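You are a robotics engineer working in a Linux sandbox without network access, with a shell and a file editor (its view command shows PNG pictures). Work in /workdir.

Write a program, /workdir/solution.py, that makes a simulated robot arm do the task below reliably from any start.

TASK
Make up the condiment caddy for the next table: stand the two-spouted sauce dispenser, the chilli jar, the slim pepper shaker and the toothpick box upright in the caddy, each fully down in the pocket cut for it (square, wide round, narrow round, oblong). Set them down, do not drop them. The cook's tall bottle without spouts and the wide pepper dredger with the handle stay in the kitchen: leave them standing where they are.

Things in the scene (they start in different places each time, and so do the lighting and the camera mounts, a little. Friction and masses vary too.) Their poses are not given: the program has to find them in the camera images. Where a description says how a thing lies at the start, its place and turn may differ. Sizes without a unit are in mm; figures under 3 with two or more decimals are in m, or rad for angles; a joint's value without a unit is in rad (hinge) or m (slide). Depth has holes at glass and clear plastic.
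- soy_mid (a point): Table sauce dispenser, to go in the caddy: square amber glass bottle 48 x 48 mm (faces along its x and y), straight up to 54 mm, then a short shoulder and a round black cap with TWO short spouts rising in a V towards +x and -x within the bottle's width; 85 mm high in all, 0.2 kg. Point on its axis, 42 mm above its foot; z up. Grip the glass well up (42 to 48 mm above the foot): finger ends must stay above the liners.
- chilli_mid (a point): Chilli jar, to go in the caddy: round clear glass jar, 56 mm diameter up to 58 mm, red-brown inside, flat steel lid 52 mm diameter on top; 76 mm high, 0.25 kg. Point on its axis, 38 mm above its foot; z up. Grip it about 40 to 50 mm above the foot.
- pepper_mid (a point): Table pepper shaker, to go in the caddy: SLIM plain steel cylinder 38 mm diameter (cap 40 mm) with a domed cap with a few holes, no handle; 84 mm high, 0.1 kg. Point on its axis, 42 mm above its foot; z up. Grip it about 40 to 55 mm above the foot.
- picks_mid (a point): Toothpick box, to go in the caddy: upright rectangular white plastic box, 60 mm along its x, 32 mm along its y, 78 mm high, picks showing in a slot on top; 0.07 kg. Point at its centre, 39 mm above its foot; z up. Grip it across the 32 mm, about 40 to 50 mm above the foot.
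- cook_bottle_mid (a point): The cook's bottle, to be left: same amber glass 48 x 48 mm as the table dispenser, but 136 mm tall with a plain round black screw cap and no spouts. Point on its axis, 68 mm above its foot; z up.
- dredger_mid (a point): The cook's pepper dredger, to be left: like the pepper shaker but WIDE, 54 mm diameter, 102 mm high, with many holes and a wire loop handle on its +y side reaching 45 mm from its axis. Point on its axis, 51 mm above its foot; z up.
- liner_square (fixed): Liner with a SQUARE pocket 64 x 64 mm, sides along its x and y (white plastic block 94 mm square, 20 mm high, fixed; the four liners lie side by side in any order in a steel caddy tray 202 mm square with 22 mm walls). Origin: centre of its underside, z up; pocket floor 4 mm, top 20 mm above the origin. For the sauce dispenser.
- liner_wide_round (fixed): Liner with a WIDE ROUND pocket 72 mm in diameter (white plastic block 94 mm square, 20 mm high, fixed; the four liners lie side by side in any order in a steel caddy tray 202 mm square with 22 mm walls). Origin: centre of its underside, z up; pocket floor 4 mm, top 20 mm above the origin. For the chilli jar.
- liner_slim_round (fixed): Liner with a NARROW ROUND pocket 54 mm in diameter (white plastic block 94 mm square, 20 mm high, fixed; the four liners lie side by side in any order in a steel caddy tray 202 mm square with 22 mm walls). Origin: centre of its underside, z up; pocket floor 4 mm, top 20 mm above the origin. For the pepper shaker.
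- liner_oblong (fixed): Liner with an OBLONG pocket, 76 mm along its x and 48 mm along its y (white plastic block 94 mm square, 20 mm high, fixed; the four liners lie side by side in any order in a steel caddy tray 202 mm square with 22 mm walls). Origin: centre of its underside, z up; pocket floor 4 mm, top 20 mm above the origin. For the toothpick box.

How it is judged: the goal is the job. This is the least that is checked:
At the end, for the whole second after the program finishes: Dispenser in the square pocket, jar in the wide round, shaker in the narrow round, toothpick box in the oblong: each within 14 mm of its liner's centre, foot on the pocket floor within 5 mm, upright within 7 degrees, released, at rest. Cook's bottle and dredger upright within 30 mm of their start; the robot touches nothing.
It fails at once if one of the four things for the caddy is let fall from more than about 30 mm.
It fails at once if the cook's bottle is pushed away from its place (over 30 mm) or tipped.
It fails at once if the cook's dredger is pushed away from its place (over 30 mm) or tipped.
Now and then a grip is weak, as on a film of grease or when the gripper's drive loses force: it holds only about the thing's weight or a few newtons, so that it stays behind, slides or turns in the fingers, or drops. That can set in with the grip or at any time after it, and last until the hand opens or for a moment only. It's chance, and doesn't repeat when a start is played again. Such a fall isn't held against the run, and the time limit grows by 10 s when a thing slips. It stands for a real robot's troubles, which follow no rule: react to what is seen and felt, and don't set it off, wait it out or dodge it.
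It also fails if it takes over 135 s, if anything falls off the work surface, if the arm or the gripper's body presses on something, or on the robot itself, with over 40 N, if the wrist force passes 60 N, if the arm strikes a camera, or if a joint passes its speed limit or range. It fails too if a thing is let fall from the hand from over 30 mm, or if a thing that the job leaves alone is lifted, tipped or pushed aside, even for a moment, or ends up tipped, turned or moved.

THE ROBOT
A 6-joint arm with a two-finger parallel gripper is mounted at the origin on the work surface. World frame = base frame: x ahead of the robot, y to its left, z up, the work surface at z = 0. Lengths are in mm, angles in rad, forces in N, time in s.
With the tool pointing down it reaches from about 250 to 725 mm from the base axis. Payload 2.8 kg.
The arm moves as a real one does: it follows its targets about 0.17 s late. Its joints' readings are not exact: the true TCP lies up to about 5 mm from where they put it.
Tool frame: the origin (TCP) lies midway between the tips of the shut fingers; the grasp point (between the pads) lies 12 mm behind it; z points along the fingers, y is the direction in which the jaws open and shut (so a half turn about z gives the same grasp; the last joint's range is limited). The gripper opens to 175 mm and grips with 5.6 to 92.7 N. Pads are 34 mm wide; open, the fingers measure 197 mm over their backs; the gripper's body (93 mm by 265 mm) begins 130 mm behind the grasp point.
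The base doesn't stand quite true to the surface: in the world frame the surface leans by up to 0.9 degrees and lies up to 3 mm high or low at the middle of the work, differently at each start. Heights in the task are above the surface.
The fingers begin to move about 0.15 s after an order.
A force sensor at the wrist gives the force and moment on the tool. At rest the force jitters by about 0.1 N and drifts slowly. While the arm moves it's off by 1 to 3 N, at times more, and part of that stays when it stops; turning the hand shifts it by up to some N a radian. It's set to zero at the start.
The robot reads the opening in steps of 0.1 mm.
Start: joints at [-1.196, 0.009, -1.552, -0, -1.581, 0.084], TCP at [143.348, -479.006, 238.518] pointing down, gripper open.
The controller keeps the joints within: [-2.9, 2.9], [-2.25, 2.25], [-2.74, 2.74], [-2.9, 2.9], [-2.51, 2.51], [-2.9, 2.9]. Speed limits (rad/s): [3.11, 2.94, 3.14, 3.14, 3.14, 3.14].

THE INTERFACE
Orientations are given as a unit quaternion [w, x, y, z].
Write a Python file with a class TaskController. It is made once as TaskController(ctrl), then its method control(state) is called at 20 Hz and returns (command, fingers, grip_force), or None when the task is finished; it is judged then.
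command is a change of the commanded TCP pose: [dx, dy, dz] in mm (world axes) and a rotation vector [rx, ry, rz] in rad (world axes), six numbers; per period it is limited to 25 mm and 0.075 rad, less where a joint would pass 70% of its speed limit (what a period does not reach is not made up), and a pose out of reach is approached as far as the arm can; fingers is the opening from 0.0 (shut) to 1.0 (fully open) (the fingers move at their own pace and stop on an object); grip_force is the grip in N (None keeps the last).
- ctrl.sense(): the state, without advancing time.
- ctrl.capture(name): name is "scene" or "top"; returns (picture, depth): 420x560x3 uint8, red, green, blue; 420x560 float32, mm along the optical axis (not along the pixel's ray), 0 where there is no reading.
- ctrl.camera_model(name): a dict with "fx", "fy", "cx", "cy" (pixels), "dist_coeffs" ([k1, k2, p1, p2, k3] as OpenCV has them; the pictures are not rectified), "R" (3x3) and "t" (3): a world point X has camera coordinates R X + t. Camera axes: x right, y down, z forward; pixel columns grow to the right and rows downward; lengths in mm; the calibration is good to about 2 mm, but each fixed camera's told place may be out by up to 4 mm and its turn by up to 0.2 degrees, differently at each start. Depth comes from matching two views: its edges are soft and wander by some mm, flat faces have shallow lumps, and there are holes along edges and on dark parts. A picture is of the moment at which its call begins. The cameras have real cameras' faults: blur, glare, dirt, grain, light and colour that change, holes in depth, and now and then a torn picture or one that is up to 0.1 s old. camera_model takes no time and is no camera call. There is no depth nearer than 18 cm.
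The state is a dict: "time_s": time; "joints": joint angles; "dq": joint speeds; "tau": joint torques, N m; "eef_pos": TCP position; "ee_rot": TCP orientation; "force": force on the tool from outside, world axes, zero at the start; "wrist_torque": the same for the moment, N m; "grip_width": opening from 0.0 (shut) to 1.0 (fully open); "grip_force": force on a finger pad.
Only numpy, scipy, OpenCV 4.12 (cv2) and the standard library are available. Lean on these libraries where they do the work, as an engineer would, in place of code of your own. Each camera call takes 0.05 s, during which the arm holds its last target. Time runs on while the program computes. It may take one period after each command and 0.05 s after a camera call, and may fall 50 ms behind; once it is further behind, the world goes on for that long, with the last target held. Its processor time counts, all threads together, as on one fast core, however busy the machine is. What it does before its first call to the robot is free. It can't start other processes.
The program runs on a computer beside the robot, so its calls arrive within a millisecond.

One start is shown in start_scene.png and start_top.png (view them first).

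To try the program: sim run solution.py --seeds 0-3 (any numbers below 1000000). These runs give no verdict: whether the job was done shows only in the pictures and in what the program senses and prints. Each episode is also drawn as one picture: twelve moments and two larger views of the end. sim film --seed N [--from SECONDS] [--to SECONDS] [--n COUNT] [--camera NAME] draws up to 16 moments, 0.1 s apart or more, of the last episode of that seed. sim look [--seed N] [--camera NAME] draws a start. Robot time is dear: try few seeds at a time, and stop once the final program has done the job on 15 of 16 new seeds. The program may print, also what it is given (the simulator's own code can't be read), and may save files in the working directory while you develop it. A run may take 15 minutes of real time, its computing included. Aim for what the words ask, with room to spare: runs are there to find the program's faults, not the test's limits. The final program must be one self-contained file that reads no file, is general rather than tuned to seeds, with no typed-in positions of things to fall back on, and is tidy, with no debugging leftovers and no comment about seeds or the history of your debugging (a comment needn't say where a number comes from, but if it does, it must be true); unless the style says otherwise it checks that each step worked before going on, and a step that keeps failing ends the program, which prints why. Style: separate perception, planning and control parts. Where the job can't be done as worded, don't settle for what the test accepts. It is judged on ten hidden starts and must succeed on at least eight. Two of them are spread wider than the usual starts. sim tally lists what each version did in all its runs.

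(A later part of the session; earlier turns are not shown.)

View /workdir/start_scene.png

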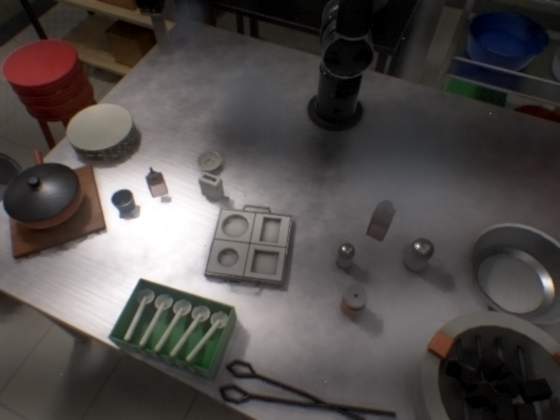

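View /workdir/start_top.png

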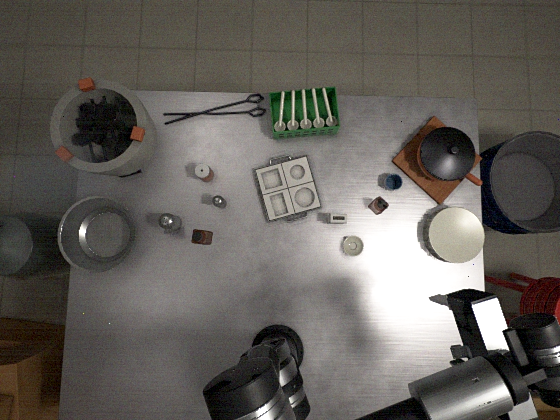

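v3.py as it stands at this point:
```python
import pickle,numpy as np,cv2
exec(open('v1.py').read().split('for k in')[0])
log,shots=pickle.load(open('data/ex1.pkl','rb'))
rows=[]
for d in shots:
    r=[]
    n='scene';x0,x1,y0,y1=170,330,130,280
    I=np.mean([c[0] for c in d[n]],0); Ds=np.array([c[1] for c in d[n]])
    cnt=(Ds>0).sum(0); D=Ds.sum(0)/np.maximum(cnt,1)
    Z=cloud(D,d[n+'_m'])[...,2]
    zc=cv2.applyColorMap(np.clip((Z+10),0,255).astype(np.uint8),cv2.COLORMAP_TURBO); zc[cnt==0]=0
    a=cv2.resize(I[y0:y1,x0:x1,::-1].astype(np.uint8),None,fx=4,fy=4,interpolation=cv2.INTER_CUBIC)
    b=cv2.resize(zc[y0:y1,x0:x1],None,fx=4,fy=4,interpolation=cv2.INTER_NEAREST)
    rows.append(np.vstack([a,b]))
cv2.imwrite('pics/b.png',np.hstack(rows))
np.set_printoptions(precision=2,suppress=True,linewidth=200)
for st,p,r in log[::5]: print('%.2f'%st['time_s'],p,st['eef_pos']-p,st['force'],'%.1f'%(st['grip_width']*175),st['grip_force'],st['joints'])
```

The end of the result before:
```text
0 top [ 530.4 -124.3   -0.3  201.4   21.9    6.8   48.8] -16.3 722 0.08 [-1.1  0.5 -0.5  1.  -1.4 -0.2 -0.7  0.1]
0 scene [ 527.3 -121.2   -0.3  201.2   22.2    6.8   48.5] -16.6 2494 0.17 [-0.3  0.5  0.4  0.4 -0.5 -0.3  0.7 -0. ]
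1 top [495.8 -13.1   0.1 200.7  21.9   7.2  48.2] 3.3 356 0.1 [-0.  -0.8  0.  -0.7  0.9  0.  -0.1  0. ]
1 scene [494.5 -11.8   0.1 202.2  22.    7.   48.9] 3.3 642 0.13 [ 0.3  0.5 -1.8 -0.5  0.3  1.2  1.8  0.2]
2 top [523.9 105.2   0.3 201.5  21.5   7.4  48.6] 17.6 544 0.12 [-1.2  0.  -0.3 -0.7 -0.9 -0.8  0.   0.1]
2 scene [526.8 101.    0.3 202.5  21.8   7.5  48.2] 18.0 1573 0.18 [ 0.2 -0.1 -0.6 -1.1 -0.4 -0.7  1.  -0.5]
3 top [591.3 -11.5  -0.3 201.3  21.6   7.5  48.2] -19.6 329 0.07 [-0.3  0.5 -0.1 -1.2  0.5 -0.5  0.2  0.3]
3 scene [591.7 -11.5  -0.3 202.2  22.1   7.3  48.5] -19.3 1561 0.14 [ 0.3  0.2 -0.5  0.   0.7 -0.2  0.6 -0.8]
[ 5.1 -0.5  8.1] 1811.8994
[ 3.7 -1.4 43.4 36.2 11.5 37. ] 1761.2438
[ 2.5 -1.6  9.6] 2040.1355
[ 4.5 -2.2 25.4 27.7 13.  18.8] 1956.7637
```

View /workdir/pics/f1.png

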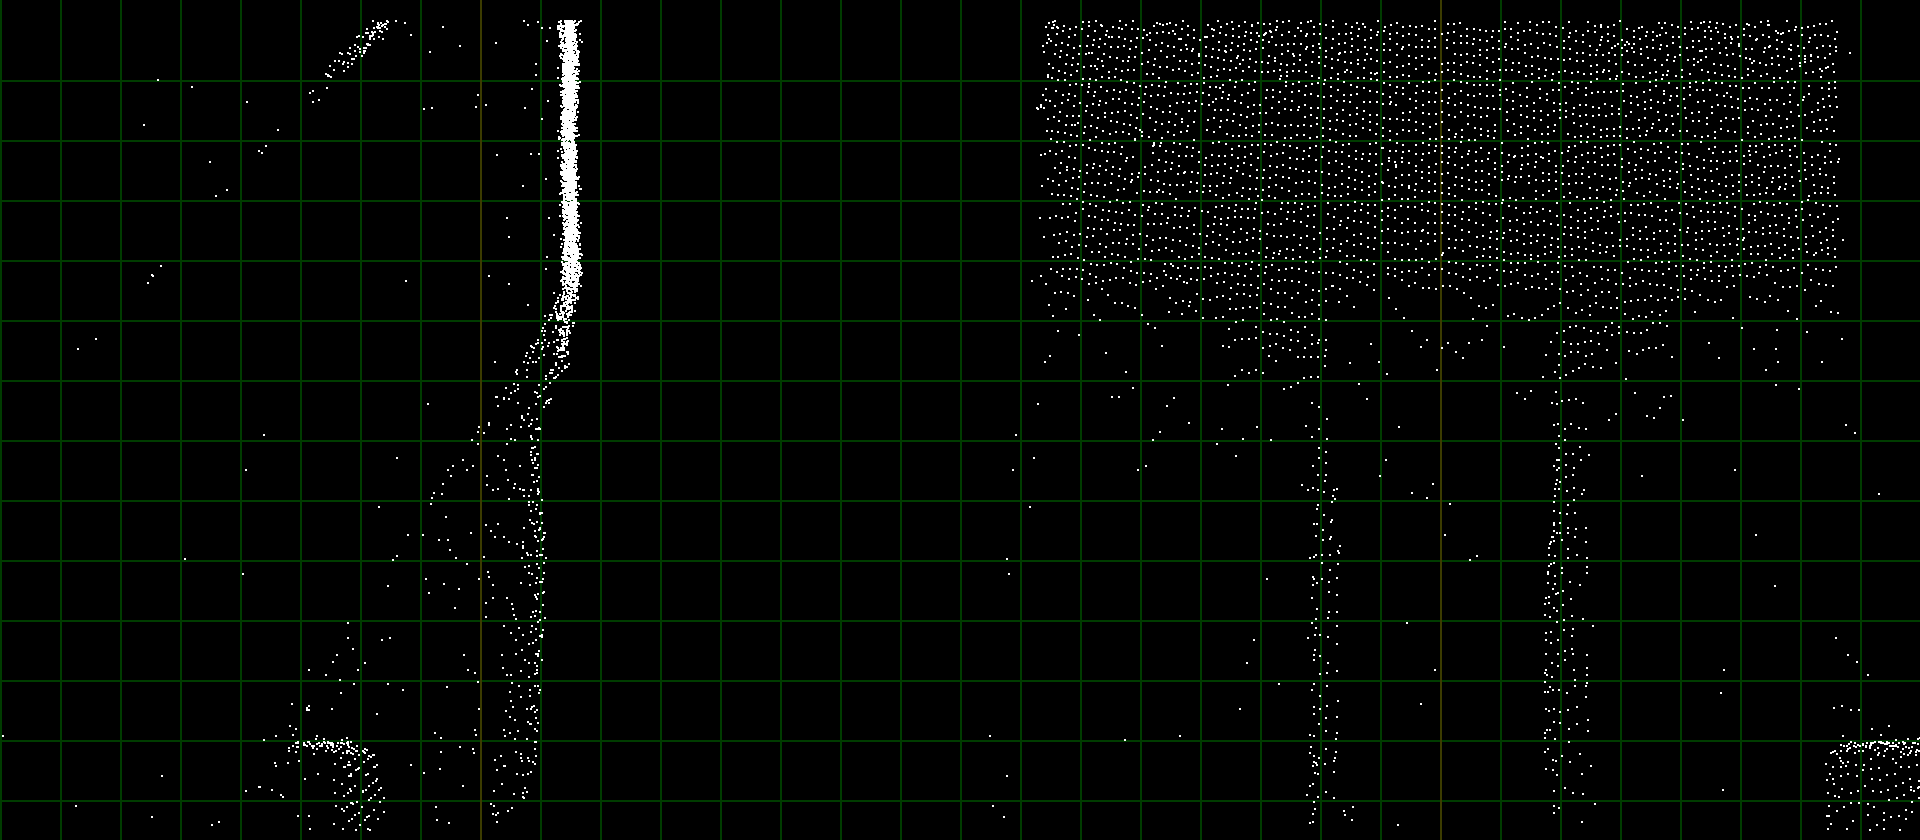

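```bash
cd /workdir; cat > solution.py <<'E'
"""Make up a condiment caddy: stand four table items in their pockets.

Perception fits simple solid models to the depth pictures, planning picks grasps and
routes on a height map, control moves the arm under force and grip guards, and the job
at the end of the file strings them together and checks every step.

Lengths are in mm, angles in rad.  Unless said otherwise, poses are in the table frame:
the scene camera's idea of the world, levelled so that the work surface is z = 0.
"""
from collections import namedtuple
from itertools import permutations, product

import cv2
import numpy as np
from scipy import ndimage, sparse
from scipy.optimize import linear_sum_assignment
from scipy.sparse.csgraph import dijkstra
from scipy.spatial.transform import Rotation

cv2.setNumThreads(1)


class StepFailed(Exception):
    """A step did not work; the job may look again and retry."""


class GiveUp(Exception):
    """The job cannot go on."""


# ======================================================================================
# Geometry and models
# ======================================================================================

def transform(position=(0, 0, 0), yaw=0.0, rotvec=(0, 0, 0)):
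    """Pose turned by yaw about z, then by rotvec, then moved to position."""
    pose = np.eye(4)
    c, s = np.cos(yaw), np.sin(yaw)
    pose[:3, :3] = cv2.Rodrigues(np.array(rotvec, float))[0] @ [[c, -s, 0], [s, c, 0], [0, 0, 1]]
    pose[:3, 3] = position
    return pose


def apply(pose, points):
    return np.asarray(points) @ pose[:3, :3].T + pose[:3, 3]


def heading(vector):
    return np.arctan2(vector[1], vector[0])


def tilt_of(pose):
    return np.arccos(np.clip(pose[2, 2], -1, 1))


def nearest_turn(angle, period, wanted):
    """The angle + k * period that lies closest to wanted."""
    return angle + period * np.round((wanted - angle) / period)


def tool_pose(waypoint):
    """Pose of a waypoint (x, y, z, yaw, pitch); the jaws' axis is always level."""
    yaw, pitch = waypoint[3:]
    return (transform(waypoint[:3], yaw) @ transform(rotvec=(0, pitch, 0))
            @ np.diag([1.0, -1.0, -1.0, 1.0]))


Part = namedtuple("Part", "round half_x half_y bottom top glass x y", defaults=(False, 0.0, 0.0))
Body = namedtuple("Body", "parts pose cavities", defaults=((),))
# radius: of the footprint; period: of its symmetry about z, None if round;
# grips: (hand's yaw from the thing's, width), the preferred first; pocket: its cavity.
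Kind = namedtuple("Kind", "name parts height radius period grips pocket", defaults=((), None))


def box(size_x, size_y, bottom, top, **more):
    return Part(False, size_x / 2, size_y / 2, bottom, top, **more)


def cylinder(diameter, bottom, top, **more):
    return Part(True, diameter / 2, diameter / 2, bottom, top, **more)


CADDY_SIZE, CADDY_TOP, POCKET_FLOOR, LINER_OFFSET = 202.0, 22.0, 7.0, 48.5
POCKET_SPAN = (POCKET_FLOOR, 2 * CADDY_TOP)

# Glass parts have the size of the hole they leave in depth, a little under the true size.
DISPENSER = Kind("sauce dispenser",
                 (box(45.5, 45.5, 0, 53, glass=True), cylinder(37, 53, 65, glass=True),
                  cylinder(30, 65, 75)),
                 85, 34, np.pi / 2, ((0, 48), (np.pi / 2, 48)), box(64, 64, *POCKET_SPAN))
JAR = Kind("chilli jar", (cylinder(54.5, 0, 63, glass=True), cylinder(52, 63, 74.5)),
           76, 28, None, ((0, 56),), cylinder(72, *POCKET_SPAN))
SHAKER = Kind("pepper shaker", (cylinder(38.5, 0, 76), cylinder(28, 76, 83)),
              84, 20, None, ((0, 38),), cylinder(54, *POCKET_SPAN))
PICKS = Kind("toothpick box", (box(60, 32, 0, 78),),
             78, 34, np.pi, ((0, 32), (np.pi / 2, 60)), box(76, 48, *POCKET_SPAN))
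COOK_BOTTLE = Kind("cook's bottle",
                   (box(45.5, 45.5, 0, 104, glass=True), cylinder(37, 104, 120, glass=True),
                    cylinder(30, 120, 136)),
                   136, 34, np.pi / 2)
DREDGER = Kind("dredger", (cylinder(54, 0, 93), cylinder(40, 93, 101)), 102, 28, None)
ITEMS = (DISPENSER, JAR, SHAKER, PICKS)
KITCHEN_THINGS = (COOK_BOTTLE, DREDGER)

MAX_OPENING, PAD_WIDTH, FINGER_THICKNESS, FINGER_LENGTH = 175.0, 34.0, 11.0, 142.0
GRASP_POINT = 12.0    # behind the TCP


def hand_parts(opening):
    """Two fingers, their carriage, the body and its side bracket, in the tool frame."""
    side = (opening + FINGER_THICKNESS) / 2
    return (box(PAD_WIDTH, FINGER_THICKNESS, -FINGER_LENGTH, 0, y=side),
            box(PAD_WIDTH, FINGER_THICKNESS, -FINGER_LENGTH, 0, y=-side),
            box(52, opening + 76, -160, -FINGER_LENGTH),
            box(58, 265, -280, -160),
            box(36, 60, -260, -170, x=-47))


class Caddy(namedtuple("Caddy", "pose pockets")):
    """The tray's pose and, for each item, its pocket as a cavity in the tray's frame."""

    def body(self):
        return Body((box(CADDY_SIZE, CADDY_SIZE, 0, CADDY_TOP),), self.pose,
                    tuple(self.pockets.values()))

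    def seat(self, kind):
        """Pose of an item that stands in the middle of its pocket."""
        pocket = self.pockets[kind]
        yaw = np.pi / 2 if pocket.half_y > pocket.half_x else 0.0
        return self.pose @ transform((pocket.x, pocket.y, POCKET_FLOOR), yaw)

    def holds(self, kind, pose):
        """Whether an item at this pose is fully down in its pocket."""
        offset = pose[:3, 3] - self.seat(kind)[:3, 3]
        return np.hypot(*offset[:2]) < 12 and abs(offset[2]) < 5 and tilt_of(pose) < 0.12


# ======================================================================================
# Perception
# ======================================================================================

View = namedtuple("View", "camera depth holes colour")


class Camera:
    """A fixed depth camera; pose takes camera coordinates to the table frame."""

    def __init__(self, ctrl, name, shape=(420, 560)):
        model = ctrl.camera_model(name)
        self.ctrl, self.name = ctrl, name
        self.matrix = np.array([[model["fx"], 0, model["cx"]], [0, model["fy"], model["cy"]],
                                [0, 0, 1]])
        self.distortion = np.array(model["dist_coeffs"], float)
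        self.pose = np.eye(4)
        self.pose[:3, :3] = np.transpose(model["R"])
        self.pose[:3, 3] = -self.pose[:3, :3] @ model["t"]
        x, y = np.meshgrid(np.arange(shape[1]), np.arange(shape[0]))
        pixels = np.dstack([x, y]).reshape(-1, 1, 2).astype(np.float32)
        rays = cv2.undistortPoints(pixels, self.matrix, self.distortion).reshape(*shape, 2)
        self.rays = np.dstack([rays, np.ones(shape, np.float32)])

    def look(self, frames):
        """The mean of several pictures; a hole is where none of them has depth."""
        colours, depths = zip(*(self.ctrl.capture(self.name) for _ in range(frames)))
        count = np.count_nonzero(depths, axis=0)
        depth = (np.sum(depths, axis=0) / np.maximum(count, 1)).astype(np.float32)
        return View(self, depth, count == 0, colours[-1])

    def points(self, depth):
        return apply(self.pose, self.rays * depth[..., None])

    def depth_at_height(self, height):
        return ((height - self.pose[2, 3]) / (self.rays @ self.pose[2, :3])).astype(np.float32)

    def project(self, points):
        """Pixel columns, rows and depths of points."""
        local = apply(np.linalg.inv(self.pose), points)
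        x, y = local[..., 0] / local[..., 2], local[..., 1] / local[..., 2]
        k1, k2, p1, p2, k3 = self.distortion
        r2 = x * x + y * y
        radial = 1 + r2 * (k1 + r2 * (k2 + r2 * k3))
        xd = x * radial + 2 * p1 * x * y + p2 * (r2 + 2 * x * x)
        yd = y * radial + 2 * p2 * x * y + p1 * (r2 + 2 * y * y)
        return (self.matrix[0, 0] * xd + self.matrix[0, 2],
                self.matrix[1, 1] * yd + self.matrix[1, 2], local[..., 2])

    def sample(self, image, points):
        """The image's values where a 2D array of points is seen."""
        u, v, _ = self.project(points)
        return cv2.remap(image.astype(np.float32), u.astype(np.float32), v.astype(np.float32),
                         cv2.INTER_LINEAR)


def fit_surface(view):
    """Slopes along x and y, and height at the base, of the work surface."""
    points = view.camera.points(view.depth)[::3, ::3].reshape(-1, 3)
    points = points[(abs(points[:, 2]) < 25) & within_reach(points, 0) & (points[:, 0] > 100)]
    if len(points) < 500:
        raise GiveUp(f"the {view.camera.name} camera does not show the work surface")
    design = np.c_[points[:, :2], np.ones(len(points))]
    near = np.ones(len(points), bool)
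    for band in (10, 6, 4, 3, 3):
        plane = np.linalg.lstsq(design[near], points[near, 2], rcond=None)[0]
        near = abs(points[:, 2] - design @ plane) < band
    return plane


def levelling(plane):
    return transform(rotvec=(-plane[1], plane[0], 0)) @ transform((0, 0, -plane[2]))


def within_reach(points, slack):
    radius = np.hypot(points[..., 0], points[..., 1])
    return (radius > 250 - slack) & (radius < 725 + slack)


def ray_span(part, origin, rays, inverse):
    """Depths at which rays enter and leave a part; a miss leaves before it enters."""
    def slab(axis, low, high):
        a, b = np.float32(low) * inverse[axis], np.float32(high) * inverse[axis]
        return np.minimum(a, b), np.maximum(a, b)

    x, y = np.float32(part.x - origin[0]), np.float32(part.y - origin[1])
    enter, leave = slab(2, part.bottom - origin[2], part.top - origin[2])
    if part.round:
        norm = rays[0] ** 2 + rays[1] ** 2 + np.float32(1e-12)
        middle = (x * rays[0] + y * rays[1]) / norm
        square = (np.float32(part.half_x ** 2) - (middle * rays[0] - x) ** 2
                  - (middle * rays[1] - y) ** 2) / norm
        half = np.copysign(np.sqrt(abs(square)), square)
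        return np.maximum(enter, middle - half), np.minimum(leave, middle + half)
    for near, far in (slab(0, x - part.half_x, x + part.half_x),
                      slab(1, y - part.half_y, y + part.half_y)):
        enter, leave = np.maximum(enter, near), np.minimum(leave, far)
    return enter, leave


class Patch:
    """The part of a view around a point, to be compared with rendered models.

    Models are drawn over the table and the context bodies as the camera would show
    them: with soft edges, and with holes at glass.
    """

    EDGE_BLUR, DEPTH_SCALE, HOLE_WEIGHT, OVERSAMPLE = 0.8, 12.0, 3.0, 2

    def __init__(self, view, centre, radius, context=()):
        camera = view.camera
        u, v, depth = camera.project(np.array(centre, float))
        size = int(radius * camera.matrix[0, 0] / depth) + 2
        row = int(np.clip(v, 0, view.depth.shape[0] - 1))
        column = int(np.clip(u, 0, view.depth.shape[1] - 1))
        self.window = np.s_[max(row - size, 0):row + size + 1,
                            max(column - size, 0):column + size + 1]
        self.depth = view.depth[self.window]
        self.holes = view.holes[self.window].astype(np.float32)
        rays = cv2.resize(camera.rays[self.window], None, fx=self.OVERSAMPLE, fy=self.OVERSAMPLE)
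        self.fine_shape = rays.shape[:2]
        self.origin = camera.pose[:3, 3]
        self.rays = (camera.pose[:3, :3] @ rays.reshape(-1, 3).T).astype(np.float32)
        table = np.float32(-self.origin[2]) / self.rays[2]
        self.backdrop = table, np.zeros_like(table)
        self.backdrop = self._draw(context)

    def _draw(self, bodies):
        depth, glass = (layer.copy() for layer in self.backdrop)
        for body in bodies:
            to_body = body.pose[:3, :3].T
            origin = to_body @ (self.origin - body.pose[:3, 3])
            rays = to_body.astype(np.float32) @ self.rays
            inverse = 1 / np.where(rays == 0, np.float32(1e-9), rays)
            for part in body.parts:
                enter, leave = ray_span(part, origin, rays, inverse)
                for cavity in body.cavities:
                    start, end = ray_span(cavity, origin, rays, inverse)
                    enter = np.where((start < enter) & (enter < end), end, enter)
                front = (enter < leave) & (enter < depth)
                depth[front], glass[front] = enter[front], part.glass
        return depth, glass

    def _shrink(self, layer):
        return cv2.resize(layer.reshape(self.fine_shape), self.depth.shape[::-1],
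                          interpolation=cv2.INTER_AREA)

    def residuals(self, body):
        """Two images, the misfit in depth and in holes, scaled so that 1 is a clear misfit."""
        depth, glass = map(self._shrink, self._draw([body]))
        depth = cv2.GaussianBlur(depth, (0, 0), self.EDGE_BLUR)
        return np.array([(depth - self.depth) * (1 - self.holes) / self.DEPTH_SCALE,
                         cv2.GaussianBlur(glass - self.holes, (0, 0), 0.7) * self.HOLE_WEIGHT])

    def cover(self, body, grow):
        """The pixels where the body shows, grown by some pixels."""
        shows = self._shrink(np.float32(self._draw([body])[0] < self.backdrop[0])) > 0.4
        return ndimage.binary_dilation(shows, iterations=grow) if grow else shows


def misfit(patches, body):
    return np.concatenate([patch.residuals(body).ravel() for patch in patches])


def robust_cost(residuals):
    return np.log1p(residuals ** 2).sum()


def agreement(patches, body):
    """Share of the pixels on and just around a body that look as it would make them."""
    good = np.concatenate([(abs(patch.residuals(body)).max(axis=0) < 1.2)[patch.cover(body, 1)]
                           for patch in patches])
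    return good.mean() if len(good) > 40 else 0.0


def fit(patches, body_at, starts, steps, rounds=10):
    """Refine the best of the starts by robust Gauss-Newton; returns the parameters.

    Rendered pictures are not smooth in the parameters, so the differences are taken
    over the given steps, each worth about a millimetre.
    """
    def residuals(parameters):
        return misfit(patches, body_at(parameters))

    best = np.array(min(starts, key=lambda start: robust_cost(residuals(start))), float)
    for _ in range(rounds):
        error = residuals(best)
        slopes = np.array([residuals(best + step) - residuals(best - step)
                           for step in np.diag(steps)]) / 2
        weighted = slopes / (1 + error ** 2)
        change = -np.linalg.solve(weighted @ slopes.T + 0.1 * np.eye(len(best)), weighted @ error)
        best += 1.3 * change * steps
        if abs(change).max() < 0.05:
            break
    return best


def fit_standing(patches, kind, xy):
    """Pose of a thing that stands on the table near xy."""
    def body_at(p):
        return Body(kind.parts, transform((p[0], p[1], 0), p[2] if kind.period else 0.0))

    if kind.period:
        starts = [(*xy, yaw) for yaw in np.arange(0, kind.period, np.pi / 12)]
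        return body_at(fit(patches, body_at, starts, (1.2, 1.2, 0.05))).pose
    return body_at(fit(patches, body_at, [xy], (1.2, 1.2))).pose


def fit_free(patches, kind, guesses):
    """Pose, with any height and tilt, of an item near the best of the guessed poses."""
    guess = min(guesses, key=lambda pose: robust_cost(misfit(patches, Body(kind.parts, pose))))
    middle = transform((0, 0, kind.height / 2))

    def body_at(p):
        turn = (p[3], p[4], p[5] if kind.period else 0.0)
        return Body(kind.parts, guess @ middle @ transform(p[:3], rotvec=turn) @ np.linalg.inv(middle))

    steps = (1.2, 1.2, 1.2, 0.04, 0.04, 0.05)[:6 if kind.period else 5]
    return body_at(fit(patches, body_at, [np.zeros(len(steps))], steps)).pose


class Grid:
    """Square cells over the table in front of the robot; the first index runs along x."""

    def __init__(self, cell):
        self.cell = cell
        self.corner = np.array([0.0, -850.0])
        self.shape = (int(900 / cell), int(1700 / cell))
        self.xy = self.corner + cell * np.moveaxis(np.indices(self.shape), 0, -1)

    def index(self, xy):
        index = np.round((np.asarray(xy)[..., :2] - self.corner) / self.cell).astype(int)
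        return tuple(np.moveaxis(np.clip(index, 0, np.subtract(self.shape, 1)), -1, 0))

    def at_height(self, height):
        return np.dstack([self.xy, np.full(self.shape, height)])

    def highest(self, points):
        heights = np.zeros(self.shape, np.float32)
        np.maximum.at(heights, self.index(points), points[:, 2])
        return heights


GRID = Grid(4.0)


def solid_points(views, ignored):
    """Points above the table, less the ignored pixels and what another view sees through."""
    kept = []
    for view, skip in zip(views, ignored):
        points = view.camera.points(view.depth)[~view.holes & ~skip]
        points = points[(points[:, 2] > 8) & (points[:, 0] > 0) & within_reach(points, 170)]
        for other in views:
            if other is not view:
                u, v, depth = other.camera.project(points)
                nearest = cv2.erode(other.depth, np.ones((3, 3), np.uint8))
                seen = ndimage.map_coordinates(nearest, [v, u], order=0)
                points = points[seen < depth + 15]
        kept.append(points)
    return np.concatenate(kept)


class Perception:
    """Finds the caddy, the things and the hand, and keeps what is known of them."""

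    GOOD_FIT = 0.62

    def __init__(self, ctrl):
        self.scene, self.top = Camera(ctrl, "scene"), Camera(ctrl, "top")
        self.caddy = None
        self.poses = {}             # Kind -> pose of its foot
        self.fixed_heights = None   # height map of all but the four items
        self.empty_depths = None    # each view's depth without the four items

    def _look(self):
        return [self.scene.look(8), self.top.look(8)]

    def _context(self, without):
        return [self.caddy.body()] + [Body(kind.parts, pose) for kind, pose in self.poses.items()
                                      if kind is not without]

    # ---- the first look ----

    def survey(self, hand_xy):
        """Find everything; returns a first estimate of the robot-to-table transform."""
        views = self._look()
        told = [view.camera.pose for view in views]
        planes = [fit_surface(view) for view in views]
        for view, pose, plane in zip(views, told, planes):
            view.camera.pose = levelling(plane) @ pose
        try:
            self._find_caddy(views)
            self._find_things(views)
        except StepFailed:
            self.scene.pose, self.top.pose = told
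            raise
        self._map_obstacles(views, hand_xy)
        return levelling(np.mean(planes, axis=0))

    def _find_caddy(self, views):
        """Also shifts the top camera so that both cameras put the caddy in one place."""
        top = views[1]
        height = self.top.sample(self.top.points(top.depth)[..., 2], GRID.at_height(CADDY_TOP))
        rim = np.exp(-((height - CADDY_TOP) / 7) ** 2).astype(np.float32)
        corners = LINER_OFFSET * np.array([(1, 1), (1, -1), (-1, 1), (-1, -1)])
        cells = np.moveaxis(np.mgrid[-37:38, -37:38], 0, -1) * GRID.cell
        matches = []
        for yaw in np.arange(-np.pi / 4, np.pi / 4, np.pi / 36):
            local = cells @ transform(yaw=yaw)[:2, :2]
            template = ((abs(local).max(axis=-1) < CADDY_SIZE / 2)
                        & (np.linalg.norm(abs(local) - LINER_OFFSET, axis=-1) > 33))
            score = cv2.matchTemplate(rim, np.float32(template), cv2.TM_CCOEFF_NORMED)
            _, peak, _, (column, row) = cv2.minMaxLoc(score)
            matches.append((peak, *GRID.xy[row + 37, column + 37], yaw))
        place = max(matches)[1:]

        def caddy_at(p, pockets):
            return Caddy(transform((p[0], p[1], 0), p[2]), pockets)

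        def fit_tray(patches, pockets, start):
            return fit(patches, lambda p: caddy_at(p, pockets).body(), [start], (1.2, 1.2, 0.012))

        def layouts():
            for order, turned in product(permutations(ITEMS), (False, True)):
                pockets = {kind: kind.pocket._replace(x=x, y=y) for kind, (x, y) in zip(order, corners)}
                if turned:
                    oblong = pockets[PICKS]
                    pockets[PICKS] = oblong._replace(half_x=oblong.half_y, half_y=oblong.half_x)
                yield pockets

        def patches_at(p):
            return [Patch(view, (p[0], p[1], CADDY_TOP), 150) for view in views]

        plain = {i: cylinder(66, *POCKET_SPAN, x=x, y=y) for i, (x, y) in enumerate(corners)}
        in_scene, in_top = (fit_tray([patch], plain, place) for patch in patches_at(place))
        patch = patches_at(in_top)[1]
        pockets = min(layouts(), key=lambda p: robust_cost(patch.residuals(caddy_at(in_top, p).body())))
        in_scene, in_top = (fit_tray([patch], pockets, start)
                            for patch, start in zip(patches_at(in_top), (in_scene, in_top)))
        self.top.pose = transform((*(in_scene - in_top)[:2], 0)) @ self.top.pose
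        self.caddy = caddy_at((*in_scene[:2], (in_scene[2] + in_top[2]) / 2), pockets)
        if max(matches)[0] < 0.55 or agreement(patches_at(in_scene), self.caddy.body()) < 0.8:
            raise StepFailed("the caddy was not found")

    def _find_things(self, views):
        """Try every model on every small, tall blob and take the best assignment."""
        heights = GRID.highest(solid_points(views, [view.holes for view in views]))
        labels, count = ndimage.label(ndimage.binary_closing(heights > 60), np.ones((3, 3)))
        spots = []
        for label in range(1, count + 1):
            xy, z = GRID.xy[labels == label], heights[labels == label]
            if (len(z) >= 12 and np.ptp(xy, axis=0).max() < 110 and z.max() < 160
                    and within_reach(xy.mean(axis=0), 60)):
                spots.append(xy[z > np.percentile(z, 80) - 12].mean(axis=0))
        kinds = ITEMS + KITCHEN_THINGS
        if len(spots) < len(ITEMS):
            raise StepFailed("too few things were seen on the table")
        poses, scores = {}, np.zeros((len(kinds), len(spots)))
        for j, xy in enumerate(spots):
            patches = [Patch(view, (*xy, 55), 75, [self.caddy.body()]) for view in views]
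            top = heights[np.linalg.norm(GRID.xy - xy, axis=-1) < 20].max()
            for i, kind in enumerate(kinds):
                if abs(top - kind.height) < 20:
                    poses[i, j] = fit_standing(patches, kind, xy)
                    scores[i, j] = agreement(patches, Body(kind.parts, poses[i, j]))
        self.poses = {kinds[i]: poses[i, j] for i, j in zip(*linear_sum_assignment(-scores))
                      if scores[i, j] > self.GOOD_FIT}
        missing = [kind.name for kind in ITEMS if kind not in self.poses]
        if missing:
            raise StepFailed("not found: " + ", ".join(missing))

    def _item_pixels(self, view, kinds):
        mask = np.zeros_like(view.holes)
        for kind in kinds:
            patch = Patch(view, apply(self.poses[kind], (0, 0, kind.height / 2)), 80)
            mask[patch.window] |= patch.cover(Body(kind.parts, self.poses[kind]), 3)
        return mask

    def _map_obstacles(self, views, hand_xy):
        masks = [self._item_pixels(view, ITEMS) for view in views]
        points = solid_points(views, masks)
        along = np.clip(points[:, :2] @ hand_xy / (hand_xy @ hand_xy), 0, 1)
        from_arm = np.linalg.norm(points[:, :2] - along[:, None] * hand_xy, axis=1)
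        self.fixed_heights = GRID.highest(points[(from_arm > 200) | (points[:, 2] < 150)])
        self.empty_depths = [np.where(mask, view.camera.depth_at_height(0), view.depth)
                             for view, mask in zip(views, masks)]

    # ---- later looks ----

    def hand_offset(self, tool, opening):
        """How far the fingers are seen from where they are thought to be."""
        patches = [Patch(self.scene.look(8), apply(tool, (0, 0, -25)), 45, self._context(None))]

        def body_at(shift):
            return Body(hand_parts(opening), transform(shift) @ tool)

        shift = fit(patches, body_at, list(product((-7, 0, 7), repeat=3)), (1.2, 1.2, 1.2), 15)
        if np.linalg.norm(shift) > 20 or agreement(patches, body_at(shift)) < 0.4:
            raise StepFailed("the fingers were not seen")
        return shift

    def held_pose(self, kind, expected, tool, opening):
        """Pose of the item in the hand, where it may have slid, and swung on the pads."""
        context = self._context(kind) + [Body(hand_parts(opening), tool)]
        patches = [Patch(self.scene.look(6), apply(expected, (0, 0, 25)), 80, context)]
        pads = tool @ transform((0, 0, -GRASP_POINT))
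        in_pads = np.linalg.inv(pads) @ expected

        def body_at(p):
            return Body(kind.parts, pads @ transform(p[:3], rotvec=(0, p[3], 0)) @ in_pads)

        starts = [(0, 0, slide, swing) for slide in range(0, 41, 8) for swing in (0, -0.25, 0.25)]
        body = body_at(fit(patches, body_at, starts, (1.2, 1.2, 1.2, 0.04)))
        return body.pose if agreement(patches, body) > 0.45 else None

    def _refit(self, views, kind, guesses, radius=75):
        centre = np.mean([apply(pose, (0, 0, kind.height / 2)) for pose in guesses], axis=0)
        patches = [Patch(view, centre, radius, self._context(kind)) for view in views]
        pose = fit_free(patches, kind, guesses)
        return agreement(patches, Body(kind.parts, pose)), pose

    def confirm_seated(self, kind):
        """Check with the scene camera that an item just set down is in its pocket."""
        score, pose = self._refit([self.scene.look(5)], kind, [self.poses[kind]])
        if score < self.GOOD_FIT or not self.caddy.holds(kind, pose):
            raise StepFailed("it was not seen seated in its pocket")
        self.poses[kind] = pose

    def find_items_again(self):
        """With the arm parked, find the four items wherever and however they now lie."""
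        views = self._look()
        lost = []
        for kind in ITEMS:
            score, pose = self._refit(views, kind, [self.poses[kind]]) if kind in self.poses else (0, None)
            if score > 0.75:
                self.poses[kind] = pose
            else:
                self.poses.pop(kind, None)
                lost.append(kind)
        for kind in lost:
            tries = [self._refit(views, kind, guesses, 90) for spot in self._new_blobs(views[1])
                     for guesses in self._resting_poses(kind, spot)]
            score, pose = max(tries, key=lambda found: found[0], default=(0, None))
            if score < self.GOOD_FIT:
                raise StepFailed(f"the {kind.name} was not found again")
            self.poses[kind] = pose

    def _new_blobs(self, top):
        """Middles of what the top view shows that is neither fixed nor a known item."""
        empty = self.empty_depths[1]
        new = np.where(top.holes, empty > 0, top.depth < empty - 14)
        new &= ~self._item_pixels(top, [kind for kind in ITEMS if kind in self.poses])
        labels, count = ndimage.label(ndimage.binary_opening(new, iterations=2))
        points = self.top.points(np.where(top.holes, self.top.depth_at_height(30), top.depth))
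        blobs = [points[labels == label] for label in range(1, count + 1)]
        spots = [blob.mean(axis=0) for blob in blobs if len(blob) > 50]
        return [spot for spot in spots if spot[2] < 130 and within_reach(spot, 100)]

    def _resting_poses(self, kind, spot):
        """Groups of guesses at how an item may rest at a spot: standing, leaning, lying."""
        ground = self.fixed_heights[np.linalg.norm(GRID.xy - spot[:2], axis=-1) < 30].max(initial=0)
        ground = min(ground, CADDY_TOP)
        spins = np.arange(0, kind.period, np.pi / 8) if kind.period else [0.0]
        faces = np.arange(0, kind.period, np.pi / 2) if kind.period else [0.0]

        def guess(height, direction, tilt, spin):
            return (transform((*spot[:2], height), direction) @ transform(yaw=spin, rotvec=(0, tilt, 0))
                    @ transform((0, 0, -kind.height / 2)))

        directions = np.arange(0, np.pi, np.pi / 8)
        yield [guess(base + kind.height / 2, 0, 0, spin) for base in (0, ground) for spin in spins]
        for side in (0, np.pi):
            yield [guess(ground / 2 + kind.height / 2, side + direction, tilt, face)
                   for direction in directions for tilt in (0.35, 0.8) for face in faces]
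            yield [guess(base + kind.grips[0][1] / 2, side + direction, np.pi / 2, face)
                   for direction in directions for base in (0, ground) for face in faces]


# ======================================================================================
# Planning
# ======================================================================================

Grasp = namedtuple("Grasp", "waypoint width opening clearance")

GRIP_HEIGHT = 45.0      # of the grasp point above an item's foot
CARRY_HEIGHT = 60.0     # of a carried item's foot: low, yet a dropped one falls clear of the pads
WRIST_RANGE = 2.6       # of the last joint, less a margin


class Planner:
    """Chooses grasps, routes and the hand's turn from what perception knows."""

    def __init__(self, world):
        self.world = world

    def heights(self, without=None):
        """Height map of everything known, less one item."""
        heights = self.world.fixed_heights.copy()
        for kind, pose in self.world.poses.items():
            if kind is not without:
                for part in kind.parts:
                    size = np.array([part.half_x, part.half_y]) + 2
                    cells = np.mgrid[-size[0]:size[0]:21j, -size[1]:size[1]:21j,
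                                     part.bottom:max(part.top, kind.height):30j].reshape(3, -1).T
                    if part.round:
                        cells = cells[np.hypot(cells[:, 0], cells[:, 1]) <= size[0]]
                    points = apply(pose, cells)
                    np.maximum.at(heights, GRID.index(points), points[:, 2])
        return heights

    @staticmethod
    def _obstacle_points(heights, xy):
        near = (heights > 8) & (np.linalg.norm(GRID.xy - xy[:2], axis=-1) < 330)
        near &= heights > ndimage.minimum_filter(heights, 3) + 3
        return np.concatenate([np.c_[GRID.xy[near], heights[near] - drop][heights[near] > drop]
                               for drop in range(0, 200, 25)])

    @staticmethod
    def _clearance(points, waypoint, opening):
        """Least distance from obstacles to the hand as it comes in along its fingers."""
        local = apply(np.linalg.inv(tool_pose(waypoint)), points)
        least = np.inf
        for part in hand_parts(opening):
            gap = np.c_[abs(local[:, :2] - (part.x, part.y)) - (part.half_x, part.half_y),
                        local[:, 2] - part.top]
            least = np.linalg.norm(np.maximum(gap, 0), axis=1).min(initial=least)
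        return least

    def facing_camera(self, xy):
        """The hand's yaw that shows the scene camera what is between the fingers."""
        return heading(self.world.scene.pose[:2, 3] - xy[:2])

    def grasp(self, kind):
        """The roomiest grasp from above on a standing item."""
        pose = self.world.poses[kind]
        points = self._obstacle_points(self.heights(kind), pose[:2, 3])
        position = apply(pose, (0, 0, GRIP_HEIGHT)) - (0, 0, GRASP_POINT)
        if kind.period:
            grips = [(heading(pose[:, 0]) + turn + half, width)
                     for turn, width in kind.grips for half in (0, np.pi)]
        else:
            grips = [(yaw, kind.grips[0][1]) for yaw in np.arange(0, 2 * np.pi, np.pi / 12)]
        best_score, best = -np.inf, None
        for (yaw, width), gap in product(grips, (26, 16)):
            yaw = nearest_turn(yaw, 2 * np.pi, heading(position))
            if abs(yaw - heading(position)) < WRIST_RANGE:
                waypoint = np.r_[position, yaw, 0]
                clearance = self._clearance(points, waypoint, width + gap)
                score = (min(clearance, 22) + 0.6 * gap - 15 * (width > kind.grips[0][1])
                         - 1.5 * abs(yaw - self.facing_camera(self.world.caddy.pose[:, 3])))
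                if score > best_score:
                    best_score, best = score, Grasp(waypoint, width, width + gap, clearance)
        return best

    def next_item(self, kinds):
        """Fill the pockets far from the camera first, but let crowded items wait."""
        def distance(kind):
            return np.linalg.norm(self.world.caddy.seat(kind)[:3, 3] - self.world.scene.pose[:3, 3])

        grasps = {kind: self.grasp(kind) for kind in kinds}
        kind = max(kinds, key=lambda k: (min(grasps[k].clearance, 12), distance(k)))
        return kind, grasps[kind]

    def placing_yaw(self, kind, item_yaw, hand_yaw):
        """The hand's yaw that squares a held item with its pocket and best faces the camera."""
        seat = self.world.caddy.seat(kind)
        wanted = self.facing_camera(seat[:, 3])
        if not kind.period:
            return wanted
        return nearest_turn(hand_yaw + heading(seat[:, 0]) - item_yaw, kind.period, wanted)

    def travel_height(self, start, goal):
        """Height at which the empty hand clears everything on a straight line."""
        line = np.zeros(GRID.shape, bool)
        line[GRID.index(np.linspace(start[:2], goal[:2], 300))] = True
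        distance = ndimage.distance_transform_edt(~line, GRID.cell)
        heights = self.heights()
        return max(heights[distance < 85].max() + 25, heights[distance < 160].max() + 25 - FINGER_LENGTH,
                   120.0)

    def carry_route(self, kind, start, goal, width):
        """Foot height and corners of the lowest route that is not a long way round."""
        heights = self.heights(kind)
        radius = max(kind.radius, np.hypot(width / 2 + FINGER_THICKNESS, PAD_WIDTH / 2))
        longest = np.linalg.norm(goal[:2] - start[:2]) + 300
        for foot in (CARRY_HEIGHT, 105.0, 125.0, 160.0):
            body_height = foot + GRIP_HEIGHT - GRASP_POINT + FINGER_LENGTH
            room = np.minimum(self._distance_to(heights > foot - 18) - radius,
                              self._distance_to(heights > body_height - 10) - 140)
            corners = self._search(room, start[:2], goal[:2])
            if corners is not None and np.linalg.norm(np.diff(corners, axis=0), axis=1).sum() < longest:
                return foot, corners[1:]
        return max(self.travel_height(start, goal), 160.0), [goal[:2]]

    @staticmethod
    def _distance_to(blocked):
        if not blocked.any():
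            return np.full(GRID.shape, np.inf)
        return ndimage.distance_transform_edt(~blocked, GRID.cell)

    @staticmethod
    def _search(room, start, goal):
        """Corners of a roomy path, found on every other cell and then pulled straight."""
        coarse, xy = room[::2, ::2], GRID.xy[::2, ::2]
        cost = 1 + (np.clip(35 - coarse, 0, None) / 12) ** 2
        free = (coarse > 6) & within_reach(xy, -10)
        ends = [np.linalg.norm(xy - end, axis=-1) for end in (start, goal)]
        free |= (np.minimum(*ends) < 25) & (coarse > 2)
        number = np.arange(coarse.size).reshape(coarse.shape)
        rows, columns, weights = [], [], []
        for step in ((0, 1), (1, 0), (1, 1), (1, -1)):
            other = np.roll(number, np.negative(step), (0, 1))
            linked = free & free.flat[other]
            linked[[0, -1]] = linked[:, [0, -1]] = False
            rows.append(number[linked])
            columns.append(other[linked])
            weights.append(np.hypot(*step) * (cost[linked] + cost.flat[other[linked]]))
        graph = sparse.csr_matrix((np.concatenate(weights),
                                   (np.concatenate(rows), np.concatenate(columns))), (coarse.size,) * 2)
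        first, last = (end.argmin() for end in ends)
        distances, previous = dijkstra(graph, directed=False, indices=last, return_predecessors=True)
        if not np.isfinite(distances[first]):
            return None
        cells = [first]
        while cells[-1] != last:
            cells.append(previous[cells[-1]])
        path = np.array([start, *xy.reshape(-1, 2)[cells[1:-1]], goal])

        def is_shortcut(i, j):
            line = np.linspace(path[i], path[j], 4 * (j - i) + 1)
            needed = np.minimum(room[GRID.index(path[i:j + 1])], 25).repeat(4)[:len(line)] - 5
            return (room[GRID.index(line)] >= needed).all() and (np.hypot(*line.T) > 250).all()

        corners = [0]
        while corners[-1] < len(path) - 1:
            here = corners[-1]
            corners.append(next(j for j in range(len(path) - 1, here, -1)
                                if j == here + 1 or is_shortcut(here, j)))
        return path[corners]


# ======================================================================================
# Control
# ======================================================================================

PERIOD = 0.05


class Bumped(StepFailed):
    """The wrist felt an unexpected force."""


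class Slipped(StepFailed):
    """The jaws closed further on what they held."""


class Arm:
    """Motions as generators that yield one command per control period."""

    GRIP_FORCE, BUMP_FORCE, TURN_RATE = 35.0, 14.0, 1.25

    def __init__(self, state):
        self.state = state
        self.to_table = np.eye(4)       # from the robot's readings to the table frame
        self.commanded = self._reading()
        self.waypoint = np.r_[self.commanded[:3, 3], heading(self.commanded[:, 0]), 0]
        self.fingers = self.opening
        self.held_width = None

    def _reading(self):
        pose = np.eye(4)
        pose[:3, :3] = Rotation.from_quat(self.state["ee_rot"], scalar_first=True).as_matrix()
        pose[:3, 3] = self.state["eef_pos"]
        return pose

    @property
    def pose(self):
        return self.to_table @ self._reading()

    @property
    def opening(self):
        return self.state["grip_width"] * MAX_OPENING

    @property
    def force(self):
        return np.array(self.state["force"])

    def set_frame(self, to_table):
        self.to_table = to_table
        self.waypoint[:3] = apply(to_table, self.commanded[:3, 3])

    def _step(self, waypoint=None):
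        if waypoint is not None:
            self.waypoint = np.array(waypoint, float)
        target = np.linalg.inv(self.to_table) @ tool_pose(self.waypoint)
        turn = Rotation.from_matrix(target[:3, :3] @ self.commanded[:3, :3].T).as_rotvec()
        command = np.r_[target[:3, 3] - self.commanded[:3, 3], turn]
        self.commanded = target
        yield command, self.fingers / MAX_OPENING, self.GRIP_FORCE
        if self.held_width is not None and self.opening < self.held_width - 3:
            self.held_width = None
            raise Slipped("it slipped in the fingers")

    def wait(self, seconds):
        for _ in range(round(seconds / PERIOD)):
            yield from self._step()

    def halt(self):
        """Pull the target back to where the hand is now."""
        error = self.pose[:3, 3] - self.waypoint[:3]
        for _ in range(3):
            yield from self._step(self.waypoint + np.r_[error / 3, 0, 0])

    def move(self, goal, speed):
        """A smooth straight move whose peak speed is the given one."""
        start, force = self.waypoint.copy(), self.force
        change = goal - start
        seconds = max(np.linalg.norm(change[:3]) / speed, np.linalg.norm(change[3:]) / self.TURN_RATE)
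        ramp = min(0.35, max(seconds, 0.15))
        profile = np.convolve(np.ones(int(seconds / PERIOD) + 1), np.hanning(round(ramp / PERIOD) + 2)[1:-1])
        for share in np.cumsum(profile) / profile.sum():
            yield from self._step(start + share * change)
            if np.linalg.norm(self.force - force) > self.BUMP_FORCE:
                yield from self.halt()
                raise Bumped("the hand met something")

    def move_height(self, z, speed):
        yield from self.move(np.r_[self.waypoint[:2], z, self.waypoint[3:]], speed)

    def settle(self):
        """Wait for the arm to arrive, and make up what its controller left out."""
        for _ in range(3):
            for _ in range(20):
                yield from self._step()
                if abs(np.array(self.state["dq"])).max() < 0.012:
                    break
            reading = self._reading()
            turn = Rotation.from_matrix(self.commanded[:3, :3] @ reading[:3, :3].T).as_rotvec()
            error = np.r_[self.commanded[:3, 3] - reading[:3, 3], turn]
            if np.linalg.norm(error[:3]) < 2 and np.linalg.norm(turn) < 0.02:
                return
            for _ in range(10):
                yield error / 10, self.fingers / MAX_OPENING, self.GRIP_FORCE
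        raise StepFailed("the arm did not reach its target")

    def lower_until_touch(self, z, speed, limit):
        """Go down to z at most; returns whether something bore on the hand first."""
        unloaded = self.force[2]
        while self.pose[2, 3] > z + 1 and self.waypoint[2] > z - 3:
            yield from self._step(self.waypoint - (0, 0, speed * PERIOD, 0, 0))
            if self.force[2] - unloaded > limit:
                yield from self._step(np.r_[self.waypoint[:2], self.pose[2, 3], self.waypoint[3:]])
                return True
        return False

    def _ramp_fingers(self, opening, seconds):
        for self.fingers in np.linspace(self.opening, opening, round(seconds / PERIOD) + 1)[1:]:
            yield from self._step()

    def grip(self, width):
        """Close gently on something of the given width."""
        yield from self._ramp_fingers(width - 6, 0.45)
        self.fingers = 0.0
        yield from self.wait(0.45)
        if abs(self.opening - width) > 5:
            raise StepFailed(f"the jaws closed to {self.opening:.0f} mm, not {width:.0f} mm")
        self.held_width = self.opening

    def release(self, opening):
        self.held_width = None
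        self.fingers = opening
        for _ in range(20):
            yield from self._step()
            if self.opening > opening - 2:
                return


# ======================================================================================
# The job
# ======================================================================================

class TaskController:
    FAST, CARRY, NEAR = 420.0, 170.0, 130.0     # speeds, mm/s
    TRIES = 4

    def __init__(self, ctrl):
        self.world = Perception(ctrl)
        self.planner = Planner(self.world)
        self.arm = Arm(ctrl.sense())
        self.parking = self.arm.waypoint.copy()
        self.job = self._run()

    def control(self, state):
        self.arm.state = state
        return next(self.job, None)

    def _report(self, message):
        print(f"[{self.arm.state['time_s']:5.1f} s] {message}")

    def _run(self):
        try:
            yield from self._insist(self._survey)
            yield from self._insist(self._calibrate)
            yield from self._fill_caddy()
            self._report("done: all four items are seen seated in their pockets")
        except (GiveUp, StepFailed) as reason:
            self._report(f"giving up: {reason}")

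    def _insist(self, step):
        for _ in range(self.TRIES):
            try:
                return (yield from step())
            except StepFailed as reason:
                self._report(reason)
                last = reason
        raise GiveUp(f"{last} ({self.TRIES} tries)")

    def _survey(self):
        yield from self.arm.wait(PERIOD)
        self.arm.set_frame(self.world.survey(self.parking[:2]))

    def _calibrate(self):
        """Show the shut fingers to the scene camera over the caddy, to line up arm and camera."""
        arm, middle = self.arm, self.world.caddy.pose[:2, 3]
        arm.fingers = 0.0
        yield from self._travel(np.r_[middle, 75, self.planner.facing_camera(middle), 0])
        yield from arm.settle()
        arm.set_frame(transform(self.world.hand_offset(arm.pose, arm.opening)) @ arm.to_table)

    def _park_and_look(self):
        yield from self._travel(self.parking)
        yield from self.arm.settle()
        self.world.find_items_again()

    def _fill_caddy(self):
        failures = dict.fromkeys(ITEMS, 0)
        while True:
            while waiting := self._unseated():
                kind, grasp = self.planner.next_item(waiting)
                try:
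                    yield from self._transfer(kind, grasp)
                    self._report(f"{kind.name}: in its pocket")
                except StepFailed as reason:
                    self._report(f"{kind.name}: {reason}")
                    yield from self._let_go(grasp)
                    failures[kind] += 1
                    if failures[kind] == self.TRIES:
                        raise GiveUp(f"{kind.name} failed {self.TRIES} times, last because {reason}")
                    yield from self._insist(self._park_and_look)
            yield from self._insist(self._park_and_look)
            if not self._unseated():
                return

    def _unseated(self):
        return [kind for kind in ITEMS if not self.world.caddy.holds(kind, self.world.poses[kind])]

    def _travel(self, goal, opening=None):
        """Take the empty hand up, across and down to a waypoint."""
        arm = self.arm
        height = self.planner.travel_height(arm.waypoint, goal)
        if arm.waypoint[2] < height:
            yield from arm.move_height(height, self.FAST / 2)
        if opening is not None:
            arm.fingers = opening
        yield from arm.move(np.r_[goal[:2], max(height, goal[2]), goal[3:]], self.FAST)
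        if goal[2] < height:
            yield from arm.move(goal, self.FAST / 2)

    def _transfer(self, kind, grasp):
        in_hand = yield from self._pick(kind, grasp)
        yield from self._carry(kind, grasp, in_hand)
        yield from self._insert(kind, in_hand)
        yield from self.arm.release(grasp.width + 14)
        yield from self.arm.move_height(135, self.NEAR)
        yaw = self.planner.facing_camera(self.arm.waypoint)
        yield from self.arm.move(np.r_[self.arm.waypoint[:2], 150, yaw, 0], self.NEAR)
        self.world.confirm_seated(kind)

    def _pick(self, kind, grasp):
        """Grip an item; returns its pose in the tool frame."""
        arm, pose = self.arm, self.world.poses[kind]
        if grasp.clearance < 3:
            raise StepFailed("there is no room for the fingers")
        yield from self._travel(grasp.waypoint + (0, 0, 75, 0, 0), grasp.opening)
        yield from arm.settle()
        yield from arm.move(grasp.waypoint, self.NEAR * 0.7)
        yield from arm.settle()
        yield from arm.grip(grasp.width)
        yaw = grasp.waypoint[3]
        squared = transform(pose[:3, 3], nearest_turn(yaw, np.pi / 2, heading(pose[:, 0])))
        return np.linalg.inv(tool_pose(grasp.waypoint)) @ squared

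    def _carry(self, kind, grasp, in_hand):
        """Lift the item and bring it over its pocket, turned so that the camera sees it."""
        arm, seat = self.arm, self.world.caddy.seat(kind)
        hold = GRIP_HEIGHT - GRASP_POINT
        foot, corners = self.planner.carry_route(kind, arm.waypoint, seat[:, 3], grasp.width)
        yield from arm.move_height(foot + hold, self.NEAR)
        yield from arm.wait(0.2)
        start_yaw = arm.waypoint[3]
        facing = self.planner.facing_camera(seat[:, 3])
        item_yaw = heading((tool_pose(arm.waypoint) @ in_hand)[:, 0])
        end_yaw = np.clip(self.planner.placing_yaw(kind, item_yaw, start_yaw), facing - 0.7, facing + 0.7)
        lengths = np.cumsum(np.linalg.norm(np.diff([arm.waypoint[:2], *corners], axis=0), axis=1)) + 1e-6
        for corner, share in zip(corners, lengths / lengths[-1]):
            yield from arm.move(np.r_[corner, foot + hold, start_yaw + share * (end_yaw - start_yaw), 0],
                                self.CARRY)
        yield from arm.move_height(CARRY_HEIGHT + hold, self.NEAR)

    def _insert(self, kind, in_hand):
        """See how the item sits in the hand, line it up, and lower it to the pocket's floor."""
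        arm, seat = self.arm, self.world.caddy.seat(kind)
        lookout = arm.waypoint.copy()
        for _ in range(self.TRIES):
            yield from arm.settle()
            tool = arm.pose
            seen = self.world.held_pose(kind, tool @ in_hand, tool, arm.opening)
            if seen is None:
                self._report(f"{kind.name}: not seen in the hand")
                continue
            held = np.linalg.inv(tool) @ seen
            swing = np.arctan2(held[0, 2], -held[2, 2])
            yaw = self.planner.placing_yaw(kind, heading((tool @ in_hand)[:, 0]), arm.waypoint[3])
            goal = np.r_[0, 0, 0, yaw, -swing if abs(swing) > 0.05 else 0]
            goal[:3] = seat[:3, 3] - (tool_pose(goal) @ held)[:3, 3]
            depth = CADDY_TOP - POCKET_FLOOR
            yield from arm.move(np.r_[goal[:2], max(arm.waypoint[2], goal[2] + depth + 15), goal[3:]], self.NEAR)
            yield from arm.move_height(goal[2] + depth + 8, self.NEAR * 0.7)
            yield from arm.settle()
            if not (yield from arm.lower_until_touch(goal[2] + 7, 18, 3.0)):
                yield from arm.lower_until_touch(goal[2] - 5, 8, 1.5)
            if arm.pose[2, 3] < goal[2] + 6:
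                self.world.poses[kind] = seat
                return
            self._report(f"{kind.name}: stopped {arm.pose[2, 3] - goal[2]:.0f} mm above the floor")
            yield from arm.move_height(lookout[2], self.NEAR)
            yield from arm.move(lookout, self.NEAR)
        raise StepFailed("it would not go into its pocket")

    def _let_go(self, grasp):
        """After a failure, set down whatever is still held and open the hand."""
        arm = self.arm
        arm.held_width = None
        yield from arm.halt()
        yield from arm.wait(0.4)
        if arm.fingers == 0 and arm.opening > 8:
            yield from arm.lower_until_touch(GRIP_HEIGHT - GRASP_POINT - 3, 25, 2.0)
        if arm.opening > 8:
            yield from arm.release(grasp.width + 16)
E
cat > off.py <<'E'
import pickle,sys,time,glob,numpy as np,solution as S
np.set_printoptions(precision=2,suppress=True,linewidth=200)
class Fake:
    def __init__(s,d): s.d=d; s.i=0
    def camera_model(s,n): return s.d[n+'_m']
    def capture(s,n): s.i+=1; return s.d[n][s.i%len(s.d[n])]
if __name__=='__main__':
  o=S.linear_sum_assignment
  def l(a): print(-a); return o(a)
  S.linear_sum_assignment=l
  for f in sorted(glob.glob('data/g*.pkl')):
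    w=S.Perception(Fake(pickle.load(open(f,'rb')))); t=time.process_time()
    w.survey(np.array([143.,-479])); print(f,'t',time.process_time()-t, w.caddy.pose[:2,3],{k.name:(p.x,p.y) for k,p in w.caddy.pockets.items()})
    p=S.Planner(w); H=p.heights()
    import cv2
    im=cv2.resize(cv2.applyColorMap(np.uint8(np.clip(H*1.2,0,255)),cv2.COLORMAP_TURBO),None,fx=2,fy=2,interpolation=0)
    for k in S.ITEMS:
        t=time.process_time(); g=p.grasp(k); t1=time.process_time(); r=p.carry_route(k,g.waypoint,w.caddy.seat(k)[:,3],g.width)
        print(k.name,g,r[0],len(r[1]),'%.2f %.2f'%(t1-t,time.process_time()-t1))
        cv2.polylines(im,[np.int32((np.array([g.waypoint[:2],*r[1]])-S.GRID.corner)[:,::-1]/2)],False,(255,255,255))
    t=time.process_time(); old=dict(w.poses); w.find_items_again(); print('again',time.process_time()-t,[ (w.poses[k][:3,3]-old[k][:3,3],round(S.tilt_of(w.poses[k]),2)) for k in S.ITEMS])
    cv2.imwrite('pics/h%s.png'%f[6:8],im)
  cv2.imwrite('pics/b.png',np.vstack([np.hstack([cv2.imread('pics/h%02d.png'%(i+j)) for i in (0,1)]) for j in (0,2)]))
E
OMP_NUM_THREADS=1 python3 off.py
```

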